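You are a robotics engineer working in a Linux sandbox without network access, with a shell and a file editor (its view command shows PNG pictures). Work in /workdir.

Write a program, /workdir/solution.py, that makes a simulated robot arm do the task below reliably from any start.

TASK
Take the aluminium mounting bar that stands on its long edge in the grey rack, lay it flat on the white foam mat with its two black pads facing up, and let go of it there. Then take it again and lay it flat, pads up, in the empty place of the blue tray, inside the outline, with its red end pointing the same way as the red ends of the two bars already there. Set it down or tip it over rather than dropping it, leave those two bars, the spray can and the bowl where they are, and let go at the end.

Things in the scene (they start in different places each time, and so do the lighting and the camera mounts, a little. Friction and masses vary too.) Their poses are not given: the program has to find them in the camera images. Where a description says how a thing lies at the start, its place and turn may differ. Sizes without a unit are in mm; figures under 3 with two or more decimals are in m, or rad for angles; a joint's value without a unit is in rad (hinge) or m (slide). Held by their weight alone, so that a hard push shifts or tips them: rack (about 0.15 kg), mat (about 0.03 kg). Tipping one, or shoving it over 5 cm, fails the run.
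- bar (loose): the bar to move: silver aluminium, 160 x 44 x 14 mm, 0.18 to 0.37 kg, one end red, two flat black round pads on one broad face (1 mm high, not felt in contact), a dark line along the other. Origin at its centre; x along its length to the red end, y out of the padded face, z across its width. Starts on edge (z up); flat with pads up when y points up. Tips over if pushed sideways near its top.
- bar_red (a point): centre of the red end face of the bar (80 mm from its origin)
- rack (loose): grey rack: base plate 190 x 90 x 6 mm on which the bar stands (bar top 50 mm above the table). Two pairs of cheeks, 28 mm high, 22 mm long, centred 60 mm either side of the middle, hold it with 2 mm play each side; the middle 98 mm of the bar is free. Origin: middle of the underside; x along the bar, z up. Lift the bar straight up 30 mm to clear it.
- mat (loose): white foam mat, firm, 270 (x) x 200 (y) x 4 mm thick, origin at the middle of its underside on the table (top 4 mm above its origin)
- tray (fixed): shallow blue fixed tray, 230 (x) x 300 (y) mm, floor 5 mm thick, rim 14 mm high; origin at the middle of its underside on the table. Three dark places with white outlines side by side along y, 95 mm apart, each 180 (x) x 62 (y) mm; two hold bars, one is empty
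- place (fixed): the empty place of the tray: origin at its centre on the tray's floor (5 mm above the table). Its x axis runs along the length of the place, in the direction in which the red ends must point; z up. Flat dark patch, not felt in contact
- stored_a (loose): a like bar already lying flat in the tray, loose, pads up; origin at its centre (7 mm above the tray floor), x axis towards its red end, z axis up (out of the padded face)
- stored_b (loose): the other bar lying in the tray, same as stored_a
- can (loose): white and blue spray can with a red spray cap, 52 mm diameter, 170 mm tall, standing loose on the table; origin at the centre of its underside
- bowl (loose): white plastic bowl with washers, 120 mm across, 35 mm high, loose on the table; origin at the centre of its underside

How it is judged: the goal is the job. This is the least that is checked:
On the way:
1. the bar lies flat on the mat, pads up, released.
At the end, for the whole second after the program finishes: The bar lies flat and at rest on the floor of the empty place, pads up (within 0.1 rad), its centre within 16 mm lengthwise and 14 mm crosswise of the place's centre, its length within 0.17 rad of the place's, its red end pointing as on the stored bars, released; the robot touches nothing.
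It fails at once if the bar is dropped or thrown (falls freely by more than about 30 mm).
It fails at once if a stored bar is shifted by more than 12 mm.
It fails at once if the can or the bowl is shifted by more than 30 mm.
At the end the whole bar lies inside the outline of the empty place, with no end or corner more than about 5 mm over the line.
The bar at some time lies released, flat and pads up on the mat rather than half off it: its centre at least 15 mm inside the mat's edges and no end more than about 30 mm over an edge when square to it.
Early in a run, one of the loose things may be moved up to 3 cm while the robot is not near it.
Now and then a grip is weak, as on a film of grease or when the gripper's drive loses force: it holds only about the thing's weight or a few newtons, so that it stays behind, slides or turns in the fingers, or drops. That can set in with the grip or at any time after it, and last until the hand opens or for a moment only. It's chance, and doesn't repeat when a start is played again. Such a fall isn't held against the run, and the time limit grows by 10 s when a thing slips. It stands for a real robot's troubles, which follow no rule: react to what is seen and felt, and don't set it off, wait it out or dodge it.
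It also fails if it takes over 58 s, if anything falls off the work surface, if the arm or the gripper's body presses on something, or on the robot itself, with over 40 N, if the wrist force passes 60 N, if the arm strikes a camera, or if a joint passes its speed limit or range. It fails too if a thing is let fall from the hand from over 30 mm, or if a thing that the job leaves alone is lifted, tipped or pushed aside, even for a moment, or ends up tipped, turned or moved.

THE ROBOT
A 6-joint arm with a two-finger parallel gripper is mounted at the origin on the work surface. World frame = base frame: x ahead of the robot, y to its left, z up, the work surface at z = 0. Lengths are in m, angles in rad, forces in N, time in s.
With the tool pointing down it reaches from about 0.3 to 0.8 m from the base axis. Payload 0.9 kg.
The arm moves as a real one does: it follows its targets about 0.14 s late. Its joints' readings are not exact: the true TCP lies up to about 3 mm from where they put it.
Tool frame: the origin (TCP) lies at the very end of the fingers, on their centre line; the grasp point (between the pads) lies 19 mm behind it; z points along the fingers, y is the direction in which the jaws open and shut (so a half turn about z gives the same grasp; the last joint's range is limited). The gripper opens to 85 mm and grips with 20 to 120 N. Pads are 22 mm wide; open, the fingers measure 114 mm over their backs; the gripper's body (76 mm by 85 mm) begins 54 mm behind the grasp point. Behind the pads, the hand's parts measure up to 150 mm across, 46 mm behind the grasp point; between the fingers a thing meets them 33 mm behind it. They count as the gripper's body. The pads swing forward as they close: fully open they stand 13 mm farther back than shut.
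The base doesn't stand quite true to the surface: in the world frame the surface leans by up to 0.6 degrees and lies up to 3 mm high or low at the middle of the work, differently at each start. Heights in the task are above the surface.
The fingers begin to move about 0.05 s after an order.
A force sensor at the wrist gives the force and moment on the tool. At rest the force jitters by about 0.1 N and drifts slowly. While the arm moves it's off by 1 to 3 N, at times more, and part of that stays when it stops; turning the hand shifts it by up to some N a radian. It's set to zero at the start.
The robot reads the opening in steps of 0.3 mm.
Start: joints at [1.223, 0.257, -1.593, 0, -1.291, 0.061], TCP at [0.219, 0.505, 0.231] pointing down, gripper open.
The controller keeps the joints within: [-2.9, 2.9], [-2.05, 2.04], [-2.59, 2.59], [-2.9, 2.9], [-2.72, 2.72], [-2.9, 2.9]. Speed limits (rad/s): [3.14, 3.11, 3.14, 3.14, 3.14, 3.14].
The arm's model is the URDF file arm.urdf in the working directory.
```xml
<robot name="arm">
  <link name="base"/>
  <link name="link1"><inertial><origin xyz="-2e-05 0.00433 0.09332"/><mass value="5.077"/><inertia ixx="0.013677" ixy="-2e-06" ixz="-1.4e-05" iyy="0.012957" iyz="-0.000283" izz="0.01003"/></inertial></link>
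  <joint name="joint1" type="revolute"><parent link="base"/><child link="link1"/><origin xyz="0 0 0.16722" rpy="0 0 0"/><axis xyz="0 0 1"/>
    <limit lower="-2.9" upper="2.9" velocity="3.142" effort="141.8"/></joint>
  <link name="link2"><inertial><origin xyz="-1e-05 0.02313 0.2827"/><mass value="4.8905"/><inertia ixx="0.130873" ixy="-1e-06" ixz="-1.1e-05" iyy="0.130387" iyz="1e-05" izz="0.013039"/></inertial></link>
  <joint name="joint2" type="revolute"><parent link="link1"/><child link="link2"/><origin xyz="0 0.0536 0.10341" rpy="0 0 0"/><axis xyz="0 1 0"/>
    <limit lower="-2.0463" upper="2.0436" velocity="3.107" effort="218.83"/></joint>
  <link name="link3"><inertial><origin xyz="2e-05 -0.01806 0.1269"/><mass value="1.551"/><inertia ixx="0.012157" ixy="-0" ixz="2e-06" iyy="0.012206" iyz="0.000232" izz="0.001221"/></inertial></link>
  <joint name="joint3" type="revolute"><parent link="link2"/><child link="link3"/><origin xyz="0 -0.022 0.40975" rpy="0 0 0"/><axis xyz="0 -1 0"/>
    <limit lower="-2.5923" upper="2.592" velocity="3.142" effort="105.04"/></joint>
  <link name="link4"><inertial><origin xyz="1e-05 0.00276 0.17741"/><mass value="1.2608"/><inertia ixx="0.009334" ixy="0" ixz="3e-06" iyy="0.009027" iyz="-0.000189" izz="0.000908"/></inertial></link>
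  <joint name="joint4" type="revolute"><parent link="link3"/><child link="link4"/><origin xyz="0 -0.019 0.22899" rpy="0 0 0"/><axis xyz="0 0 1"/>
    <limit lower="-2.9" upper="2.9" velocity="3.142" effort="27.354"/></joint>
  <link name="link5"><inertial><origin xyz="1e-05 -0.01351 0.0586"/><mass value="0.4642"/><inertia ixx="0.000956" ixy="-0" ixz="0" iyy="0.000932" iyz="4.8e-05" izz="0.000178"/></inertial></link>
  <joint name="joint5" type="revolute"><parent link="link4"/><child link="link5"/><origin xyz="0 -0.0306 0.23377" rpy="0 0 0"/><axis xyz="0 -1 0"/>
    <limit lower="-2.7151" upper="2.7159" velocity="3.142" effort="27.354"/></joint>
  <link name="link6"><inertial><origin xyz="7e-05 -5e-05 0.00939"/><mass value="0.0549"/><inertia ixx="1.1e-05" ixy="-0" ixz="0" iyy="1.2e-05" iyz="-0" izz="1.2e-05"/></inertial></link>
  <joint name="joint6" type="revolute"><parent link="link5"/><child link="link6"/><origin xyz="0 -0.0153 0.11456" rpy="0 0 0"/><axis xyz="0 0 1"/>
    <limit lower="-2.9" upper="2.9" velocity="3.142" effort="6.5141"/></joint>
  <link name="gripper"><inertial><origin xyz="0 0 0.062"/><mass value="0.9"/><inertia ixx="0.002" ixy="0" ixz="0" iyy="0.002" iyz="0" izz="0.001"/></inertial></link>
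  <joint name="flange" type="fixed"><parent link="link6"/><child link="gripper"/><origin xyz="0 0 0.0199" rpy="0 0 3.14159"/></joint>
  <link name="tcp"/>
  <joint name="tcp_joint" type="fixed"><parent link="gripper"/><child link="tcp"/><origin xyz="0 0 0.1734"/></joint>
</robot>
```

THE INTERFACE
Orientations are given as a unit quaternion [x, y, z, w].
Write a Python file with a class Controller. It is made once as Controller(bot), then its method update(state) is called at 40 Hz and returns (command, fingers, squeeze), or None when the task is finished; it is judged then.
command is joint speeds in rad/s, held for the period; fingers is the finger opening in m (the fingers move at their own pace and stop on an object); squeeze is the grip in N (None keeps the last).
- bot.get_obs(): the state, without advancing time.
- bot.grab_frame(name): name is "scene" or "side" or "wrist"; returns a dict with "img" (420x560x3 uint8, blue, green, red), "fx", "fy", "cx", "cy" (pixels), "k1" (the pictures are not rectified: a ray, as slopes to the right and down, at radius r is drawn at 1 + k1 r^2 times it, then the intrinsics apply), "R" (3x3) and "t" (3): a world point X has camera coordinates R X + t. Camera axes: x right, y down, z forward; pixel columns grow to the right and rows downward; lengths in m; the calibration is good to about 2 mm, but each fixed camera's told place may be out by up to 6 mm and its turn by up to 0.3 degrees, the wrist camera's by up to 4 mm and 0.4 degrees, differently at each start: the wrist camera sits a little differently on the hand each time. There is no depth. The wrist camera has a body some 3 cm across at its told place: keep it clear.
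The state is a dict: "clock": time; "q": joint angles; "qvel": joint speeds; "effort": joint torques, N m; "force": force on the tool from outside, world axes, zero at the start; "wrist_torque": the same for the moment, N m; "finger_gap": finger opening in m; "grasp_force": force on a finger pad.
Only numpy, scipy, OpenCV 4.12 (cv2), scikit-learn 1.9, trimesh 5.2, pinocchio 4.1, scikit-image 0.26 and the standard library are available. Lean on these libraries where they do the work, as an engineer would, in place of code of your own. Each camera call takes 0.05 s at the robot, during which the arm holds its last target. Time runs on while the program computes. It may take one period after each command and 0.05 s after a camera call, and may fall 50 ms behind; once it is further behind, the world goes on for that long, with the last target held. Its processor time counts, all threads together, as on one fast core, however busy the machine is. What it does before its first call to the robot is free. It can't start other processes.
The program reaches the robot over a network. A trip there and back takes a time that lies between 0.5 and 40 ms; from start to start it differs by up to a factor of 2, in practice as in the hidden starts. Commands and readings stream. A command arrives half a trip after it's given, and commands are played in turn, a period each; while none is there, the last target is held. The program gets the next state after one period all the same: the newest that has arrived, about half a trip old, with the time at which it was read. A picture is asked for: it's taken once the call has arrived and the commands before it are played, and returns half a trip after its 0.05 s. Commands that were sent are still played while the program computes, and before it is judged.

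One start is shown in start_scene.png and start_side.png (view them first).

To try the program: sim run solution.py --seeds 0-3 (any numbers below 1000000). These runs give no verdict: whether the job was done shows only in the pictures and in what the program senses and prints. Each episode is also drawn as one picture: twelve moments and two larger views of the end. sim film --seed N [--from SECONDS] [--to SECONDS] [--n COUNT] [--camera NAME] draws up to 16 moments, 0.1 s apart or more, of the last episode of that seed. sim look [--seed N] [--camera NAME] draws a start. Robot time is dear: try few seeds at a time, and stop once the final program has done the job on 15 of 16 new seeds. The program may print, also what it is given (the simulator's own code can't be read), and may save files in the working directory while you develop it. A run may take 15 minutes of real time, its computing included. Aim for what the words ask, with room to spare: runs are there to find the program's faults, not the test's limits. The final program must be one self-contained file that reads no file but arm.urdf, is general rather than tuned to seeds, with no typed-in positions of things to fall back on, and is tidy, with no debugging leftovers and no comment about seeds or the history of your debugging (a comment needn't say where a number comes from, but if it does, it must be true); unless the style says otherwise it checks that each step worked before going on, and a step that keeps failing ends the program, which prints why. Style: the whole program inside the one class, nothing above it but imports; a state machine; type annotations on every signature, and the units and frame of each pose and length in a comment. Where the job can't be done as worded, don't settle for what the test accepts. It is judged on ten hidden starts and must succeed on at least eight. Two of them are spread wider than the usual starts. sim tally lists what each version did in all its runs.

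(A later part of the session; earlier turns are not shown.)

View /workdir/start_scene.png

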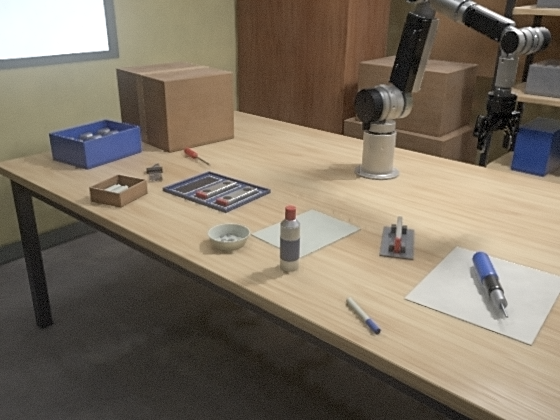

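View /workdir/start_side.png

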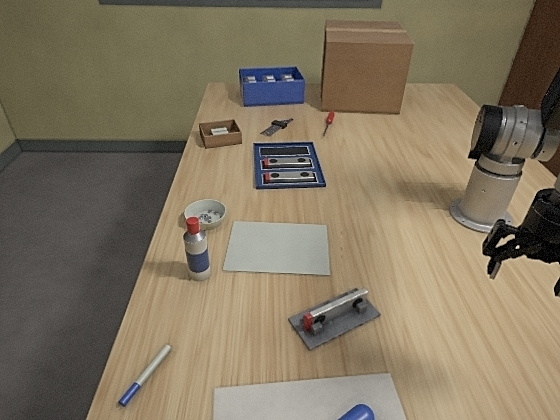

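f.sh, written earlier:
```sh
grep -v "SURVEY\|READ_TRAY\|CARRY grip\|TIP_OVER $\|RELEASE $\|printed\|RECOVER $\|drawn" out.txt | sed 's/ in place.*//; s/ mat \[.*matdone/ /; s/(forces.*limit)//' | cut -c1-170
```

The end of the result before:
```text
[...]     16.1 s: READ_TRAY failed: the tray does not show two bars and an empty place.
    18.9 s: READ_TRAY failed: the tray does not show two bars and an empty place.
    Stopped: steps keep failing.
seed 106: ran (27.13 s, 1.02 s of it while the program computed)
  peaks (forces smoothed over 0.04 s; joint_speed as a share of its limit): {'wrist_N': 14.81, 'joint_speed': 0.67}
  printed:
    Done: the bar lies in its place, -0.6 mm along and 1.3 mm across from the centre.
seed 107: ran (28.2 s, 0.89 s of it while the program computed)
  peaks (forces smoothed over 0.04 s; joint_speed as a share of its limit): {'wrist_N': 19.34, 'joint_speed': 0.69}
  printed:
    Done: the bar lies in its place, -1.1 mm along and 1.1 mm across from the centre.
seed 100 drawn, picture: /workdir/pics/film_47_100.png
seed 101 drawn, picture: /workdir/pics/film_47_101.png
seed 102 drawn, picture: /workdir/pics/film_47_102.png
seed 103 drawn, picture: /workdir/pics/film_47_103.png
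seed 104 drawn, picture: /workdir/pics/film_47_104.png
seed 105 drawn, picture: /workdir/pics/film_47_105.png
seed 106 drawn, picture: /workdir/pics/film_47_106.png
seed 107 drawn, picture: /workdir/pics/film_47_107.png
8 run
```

```bash
cd /workdir && ls pics | tail -20; grep -n "def " solution.py; cat dev/dbg.py dev/t13.py dev/f.sh
```

View /workdir/pics/film_47_100.png

View /workdir/pics/film_47_105.png

```text
film_47_104.png
film_47_105.png
film_47_106.png
film_47_107.png
film_6_2.png
film_6_3.png
film_6_4.png
film_6_5.png
film_8_0.png
film_8_1.png
look_1.png
look_2.png
look_3.png
look_4.png
look_5.png
look_6.png
look_7.png
part_0_0.png
part_1_5.png
part_2_7.png
121:    def __init__(self, bot: Any) -> None:
156:    def update(self, state: dict[str, Any]) -> tuple[np.ndarray, float, float] | None:
164:    def _run(self) -> Generator[np.ndarray, None, None]:
191:    def _state_survey(self) -> Generator[np.ndarray, None, State]:
203:    def _state_read_tray(self) -> Generator[np.ndarray, None, State]:
210:    def _state_locate(self) -> Generator[np.ndarray, None, State]:
232:    def _state_choose(self) -> Generator[np.ndarray, None, State]:
252:    def _state_take(self) -> Generator[np.ndarray, None, State]:
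278:    def _state_carry(self) -> Generator[np.ndarray, None, State]:
284:    def _state_set_down(self) -> Generator[np.ndarray, None, State]:
304:    def _state_tip_over(self) -> Generator[np.ndarray, None, State]:
320:    def _state_regrip(self) -> Generator[np.ndarray, None, State]:
331:    def _state_release(self) -> Generator[np.ndarray, None, State]:
338:    def _state_recover(self) -> Generator[np.ndarray, None, State]:
361:    def _setback(gap: float) -> float:
366:    def _grip_pose(self, along: np.ndarray, jaws: np.ndarray, tips: np.ndarray, width: float) -> pin.SE3:
371:    def _edge_grip(self, side: float, way: float, x: float) -> pin.SE3:
376:    def _flat_grip(self, face: float, way: float, x: float) -> pin.SE3:
381:    def _end_grip(self, end: float, face: float, way: float) -> pin.SE3:
387:    def _width(self, grip: pin.SE3) -> float:
391:    def _light_squeeze(self) -> float:
395:    def _obstacles(self) -> list[tuple[pin.SE3, np.ndarray]]:
402:    def _free_opening(self, grip: pin.SE3) -> float:
420:    def _resting(self, rotation: np.ndarray, support: np.ndarray) -> pin.SE3:
424:    def _mat_headings(self) -> np.ndarray:
428:    def _on_mat(self, heading: float, roll: float = 0.0) -> pin.SE3:
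433:    def _on_end(self, end: float, heading: float) -> pin.SE3:
438:    def _can_swing_over(self, standing: pin.SE3) -> bool:
448:    def _in_place(self) -> pin.SE3:
453:    def _lifted(self, bar: pin.SE3) -> pin.SE3:
459:    def _corners(self, frame: pin.SE3) -> np.ndarray:
464:    def _lies_flat(self, support: pin.SE3, tolerance: float) -> bool:
469:    def _lies_on_mat(self) -> bool:
474:    def _lies_in_place(self) -> bool:
480:    def _plan_tipping(self, side: float) -> None:
489:    def _plan_flat_move(self, face: float, goals: list[pin.SE3]) -> None:
495:    def _plan_turning_over(self) -> None:
506:    def _best_plan(self, grips: list[pin.SE3], goals: list[pin.SE3]) -> tuple[pin.SE3, pin.SE3]:
534:    def _look_pose(self, thing: pin.SE3, height: float, aside: float) -> pin.SE3:
553:    def _heading(pose: pin.SE3) -> float:
558:    def _raised(pose: pin.SE3, height: float) -> pin.SE3:
563:    def _backed_off(tool: pin.SE3, distance: float) -> pin.SE3:
568:    def _drawn_aside(tool: pin.SE3) -> pin.SE3:
574:    def _forward(self, joints: np.ndarray) -> pin.SE3:
579:    def _tool(self) -> pin.SE3:
583:    def _inverse(self, tool: pin.SE3, seed: np.ndarray) -> np.ndarray | None:
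595:    def _reach(self, tool: pin.SE3, margin: float) -> np.ndarray | None:
605:    def _allowed(self, joints: np.ndarray, margin: float) -> bool:
614:    def _awkwardness(self, joints: np.ndarray) -> float:
619:    def _clearance(self, joints: np.ndarray, spheres: np.ndarray = HAND) -> float:
629:    def _path(self, start: np.ndarray, goal: pin.SE3, margin: float) -> np.ndarray | None:
660:    def _step(self, joints: np.ndarray) -> Generator[np.ndarray, None, None]:
668:    def _lose_bar(self) -> None:
675:    def _wait(self, duration: float) -> Generator[np.ndarray, None, None]:
680:    def _settle(self) -> Generator[np.ndarray, None, None]:
687:    def _travel(self, goal: pin.SE3) -> Generator[np.ndarray, None, None]:
696:    def _curve(self, goal: pin.SE3) -> CubicSpline:
704:    def _move(self, goal: pin.SE3, slow: bool = False,
721:    def _feel(self, goal: pin.SE3, creep: float) -> Generator[np.ndarray, None, bool]:
740:    def _halt(self) -> Generator[np.ndarray, None, None]:
749:    def _grip_and_lift(self) -> Generator[np.ndarray, None, None]:
775:    def _check_squeeze(self) -> None:
780:    def _let_go(self, room: float) -> Generator[np.ndarray, None, None]:
792:    def _look(self, name: str) -> View:
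801:    def _make_view(self, frame: dict[str, Any], rows: int, blurs: tuple[float, float],
819:    def _sample_rays(view: View, image: np.ndarray, right: np.ndarray, down: np.ndarray) -> np.ndarray:
827:    def _sample(self, view: View, image: np.ndarray, points: np.ndarray) -> np.ndarray:
833:    def _red_spots(self, view: View, heights: np.ndarray) -> np.ndarray:
847:    def _optimise(score: Callable[[np.ndarray], np.ndarray], spans: np.ndarray,
858:    def _plan_view(self, views: list[View], height: float,
864:    def _find_rectangle(self, plan: np.ndarray, size: tuple[float, float], height: float,
886:    def _blue(view: View) -> np.ndarray:
890:    def _white(self, view: View) -> np.ndarray:
897:    def _look_from_outside(self) -> list[View]:
907:    def _find_can(self, views: list[View]) -> None:
926:    def _read_tray(self, view: View) -> None:
936:        def score(offsets: np.ndarray, image: np.ndarray) -> np.ndarray:
970:    def _make_edges(self, segments: list[tuple[Any, Any, Any, Any, bool]], spacing: float) -> Edges:
981:    def _model_bar(self) -> Edges:
1004:    def _edge_score(self, view: View, level: int, edges: Edges, rotations: np.ndarray,
1024:    def _calibrate_wrist_camera(self) -> None:
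1037:            def score(offsets: np.ndarray) -> np.ndarray:
1046:    def _hide_other_reds(self, view: View) -> View:
1061:    def _red_end(self, bar: pin.SE3) -> np.ndarray:
1065:    def _red_share(self, view: View, rotations: np.ndarray, positions: np.ndarray, x: float) -> np.ndarray:
1070:    def _bar_score(self, views: list[View], level: int, rotations: np.ndarray,
1078:    def _refine_bar(self, views: list[View], level: int, bar: pin.SE3, spans: np.ndarray,
1081:        def poses(offsets: np.ndarray) -> tuple[np.ndarray, np.ndarray]:
1089:    def _bar_candidates(self, views: list[View], spots: np.ndarray, rolls: np.ndarray,
1108:    def _find_bar_from_outside(self) -> pin.SE3:
1135:    def _spans(bar: pin.SE3, shift: float, turn: float, level: bool) -> np.ndarray:
1140:    def _best_fit(self, views: list[View], starts: list[pin.SE3], level: bool) -> tuple[pin.SE3, float]:
1153:    def _shows_own_red_end(self, views: list[View], bar: pin.SE3) -> bool:
1161:    def _find_bar(self, views: list[View], expected: pin.SE3) -> tuple[pin.SE3, float]:
import sys, os, time, pickle, importlib.util
import numpy as np, warnings
warnings.simplefilter('ignore')
spec=importlib.util.spec_from_file_location('sol','/workdir/solution.py'); sol=importlib.util.module_from_spec(spec); sys.modules['sol']=sol; spec.loader.exec_module(sol)
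import pinocchio as pin
from scipy.spatial.transform import Rotation
np.set_printoptions(precision=1,suppress=True,linewidth=200)
def fmt(T): return f"{T.translation*1000} ypr {np.degrees(Rotation.from_matrix(T.rotation).as_euler('ZYX'))}"
class Bot:
    def __init__(s,bot,c): s.bot=bot; s.c=c
    def grab_frame(s,n):
        f=s.bot.grab_frame(n); s.c.frames.append(dict(f,name=n,q=np.array(s.c._obs['q']),target=s.c._target.copy(),gap=s.c._obs['finger_gap'],clock=s.c._obs['clock'],state=s.c.cur)); return f
class Controller(sol.Controller):
    def __init__(s,bot):
        s.frames=[]; s.log=[]; s.fits=[]; s.cur=''
        super().__init__(Bot(bot,s))
        for st in s.State:
            n='_state_'+st.name.lower()
            if hasattr(s,n): setattr(s,n,s.wrap(st.name,getattr(s,n)))
    def wrap(s,name,fn):
        def g():
            s.cur=name; t=s._obs['clock']
            r=yield from fn()
            extra=''
            if name=='SURVEY': extra=f"camerr {s._camera_error*1000} mat {fmt(s._mat)} can {s._can*1000} tray {fmt(s._tray)}"
            if name=='READ_TRAY': extra=f"place {fmt(s._place)}"
            if name=='LOCATE': extra=f"bar {fmt(s._bar)} q={s.fits[-1][2]:.2f} in place {fmt(s._place.actInv(s._bar))}"
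            if name=='CHOOSE': extra=f"goal {fmt(s._goal)} mat {s._mat.translation*1000} can {s._can*1000} matdone {s._mat_done}"
            if name=='TAKE': extra=f"gap {s._obs['finger_gap']*1000:.1f} gf {s._obs['grasp_force']:.0f}"
            if name=='CARRY': extra=f"grip {fmt(s._grip)}"+(f" seen {fmt(s._grip*s._seen[0].inverse())} {s._seen[1]:.2f} vs {s._seen[2]:.2f}" if hasattr(s,'_seen') else '')
            if name=='SET_DOWN': extra=f"dz {(s._bar.translation-s._goal.translation)*1000}"
            print(f"{t:5.1f}-{s._obs['clock']:5.1f} {name} {extra}")
            return r
        return g
    def _find_bar(s,views,exp):
        t=time.process_time(); r=super()._find_bar(views,exp); s.fits.append((len(s.frames)-1,r[0].homogeneous,r[1],exp.homogeneous,len(views),s._disturbed,time.process_time()-t)); return r
    def update(s,st):
        try: r=super().update(st)
        except Exception:
            s.save(); raise
        s.log.append((dict(st),s._target.copy(),s._fingers,s.cur))
        if r is None: s.save()
        return r
    def save(s):
        n='data/run_%d_%d.pkl'%(time.time(),os.getpid()); print(n)
        pickle.dump(dict(frames=s.frames,log=s.log,fits=s.fits,camerr=s._camera_error,stored=s._stored,place=s._place.homogeneous),open(n,'wb'))
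from off import *
seen=set()
for p in sorted(glob.glob('data/run_*')+glob.glob('data/old/run_*')):
    d=pickle.load(open(p,'rb')); fr=d['frames']; key=fr[1]['t'][0]
    if key in seen or len(fr)<8: continue
    seen.add(key); c=Controller(Bot()); qs=[]; o=c._find_rectangle
    def fr_(*a): r=o(*a); qs.append(round(r[1],2)); return r
    c._find_rectangle=fr_
    for f in (fr[1],fr[2],fr[0]): setf(c,f)
    g=c._state_survey(); c._obs['qvel']=np.zeros(6)
    for _ in g: pass
    t0=c._tray; setf(c,fr[3]); c._read_tray(c._look('wrist'))
    k=[i for i,f in enumerate(fr) if f['state']=='LOCATE'][0]
    for f in fr[k:k+2]: setf(c,f)
    b=c._find_bar_from_outside(); print(qs,'mat',c._mat.translation[:2]*1000,'tray err',fmt(t0.actInv(c._tray)),'bar',fmt(b))
cat: dev/f.sh: No such file or directory
```

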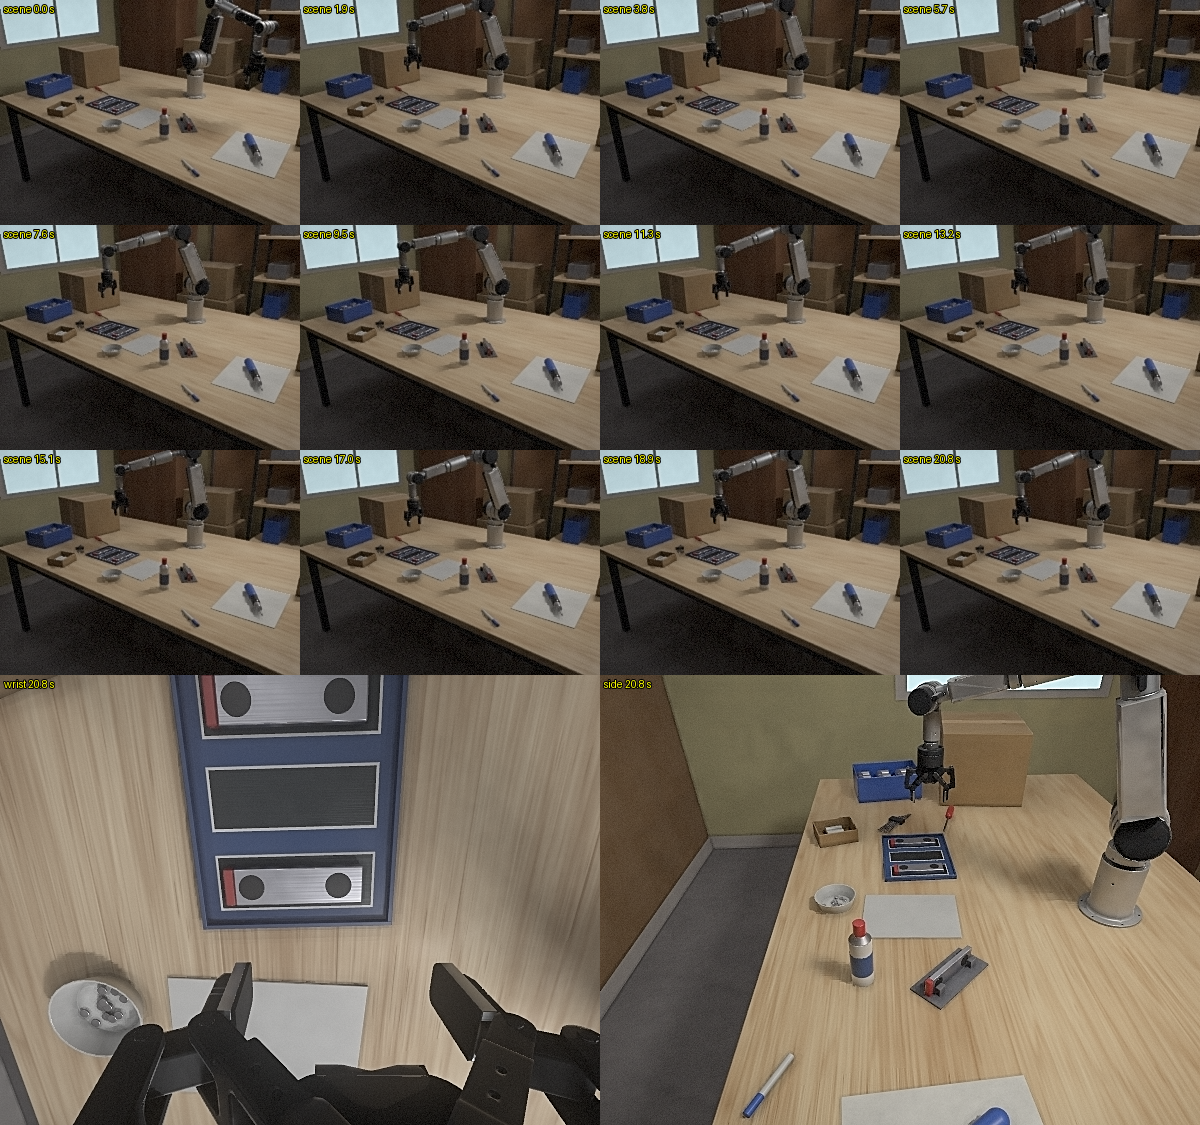

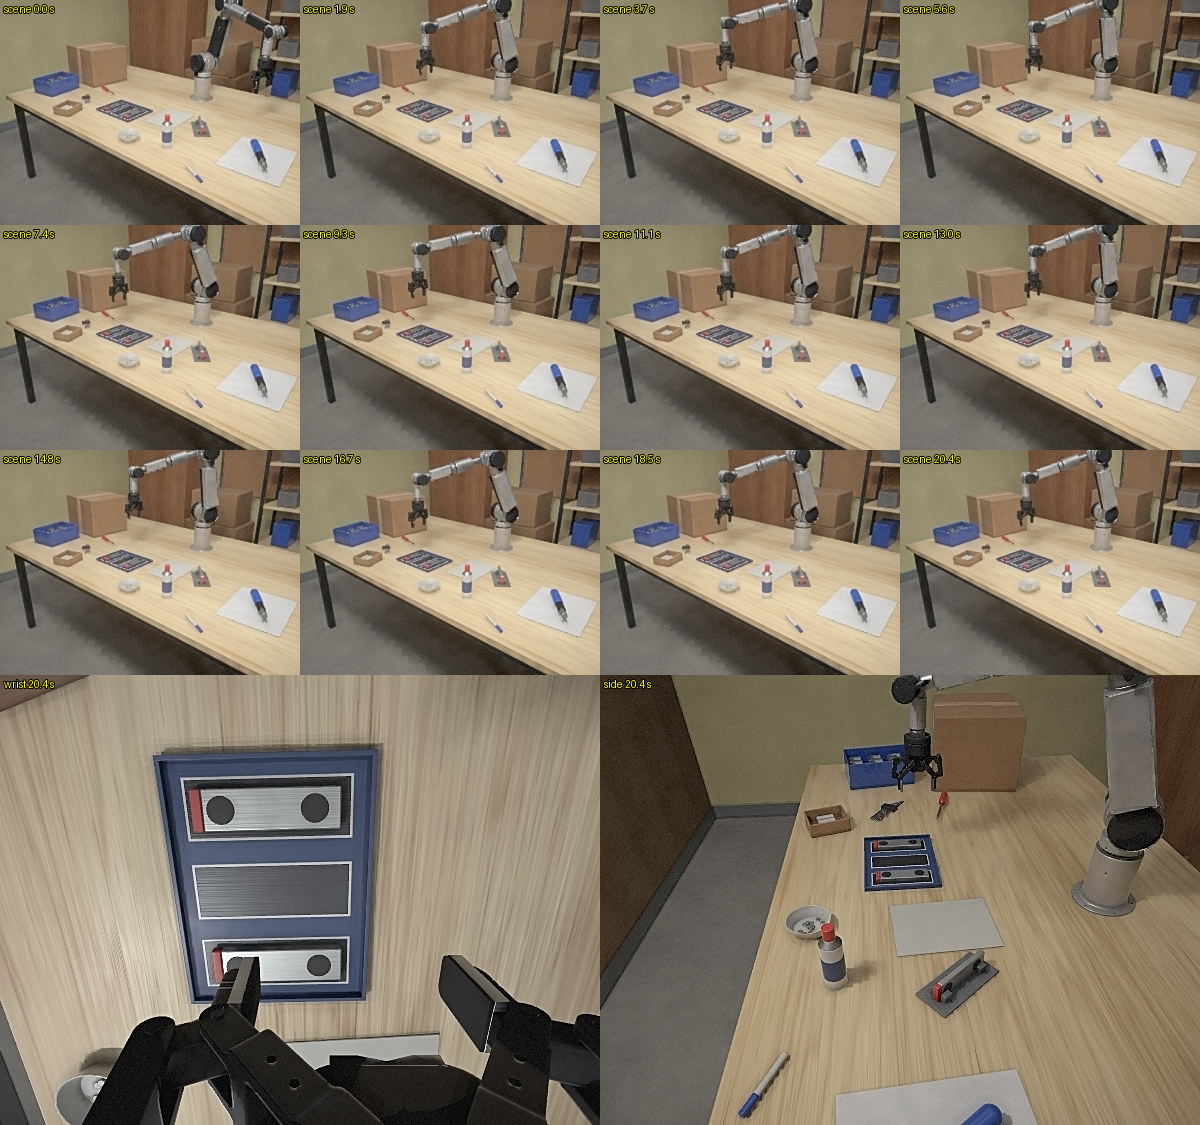

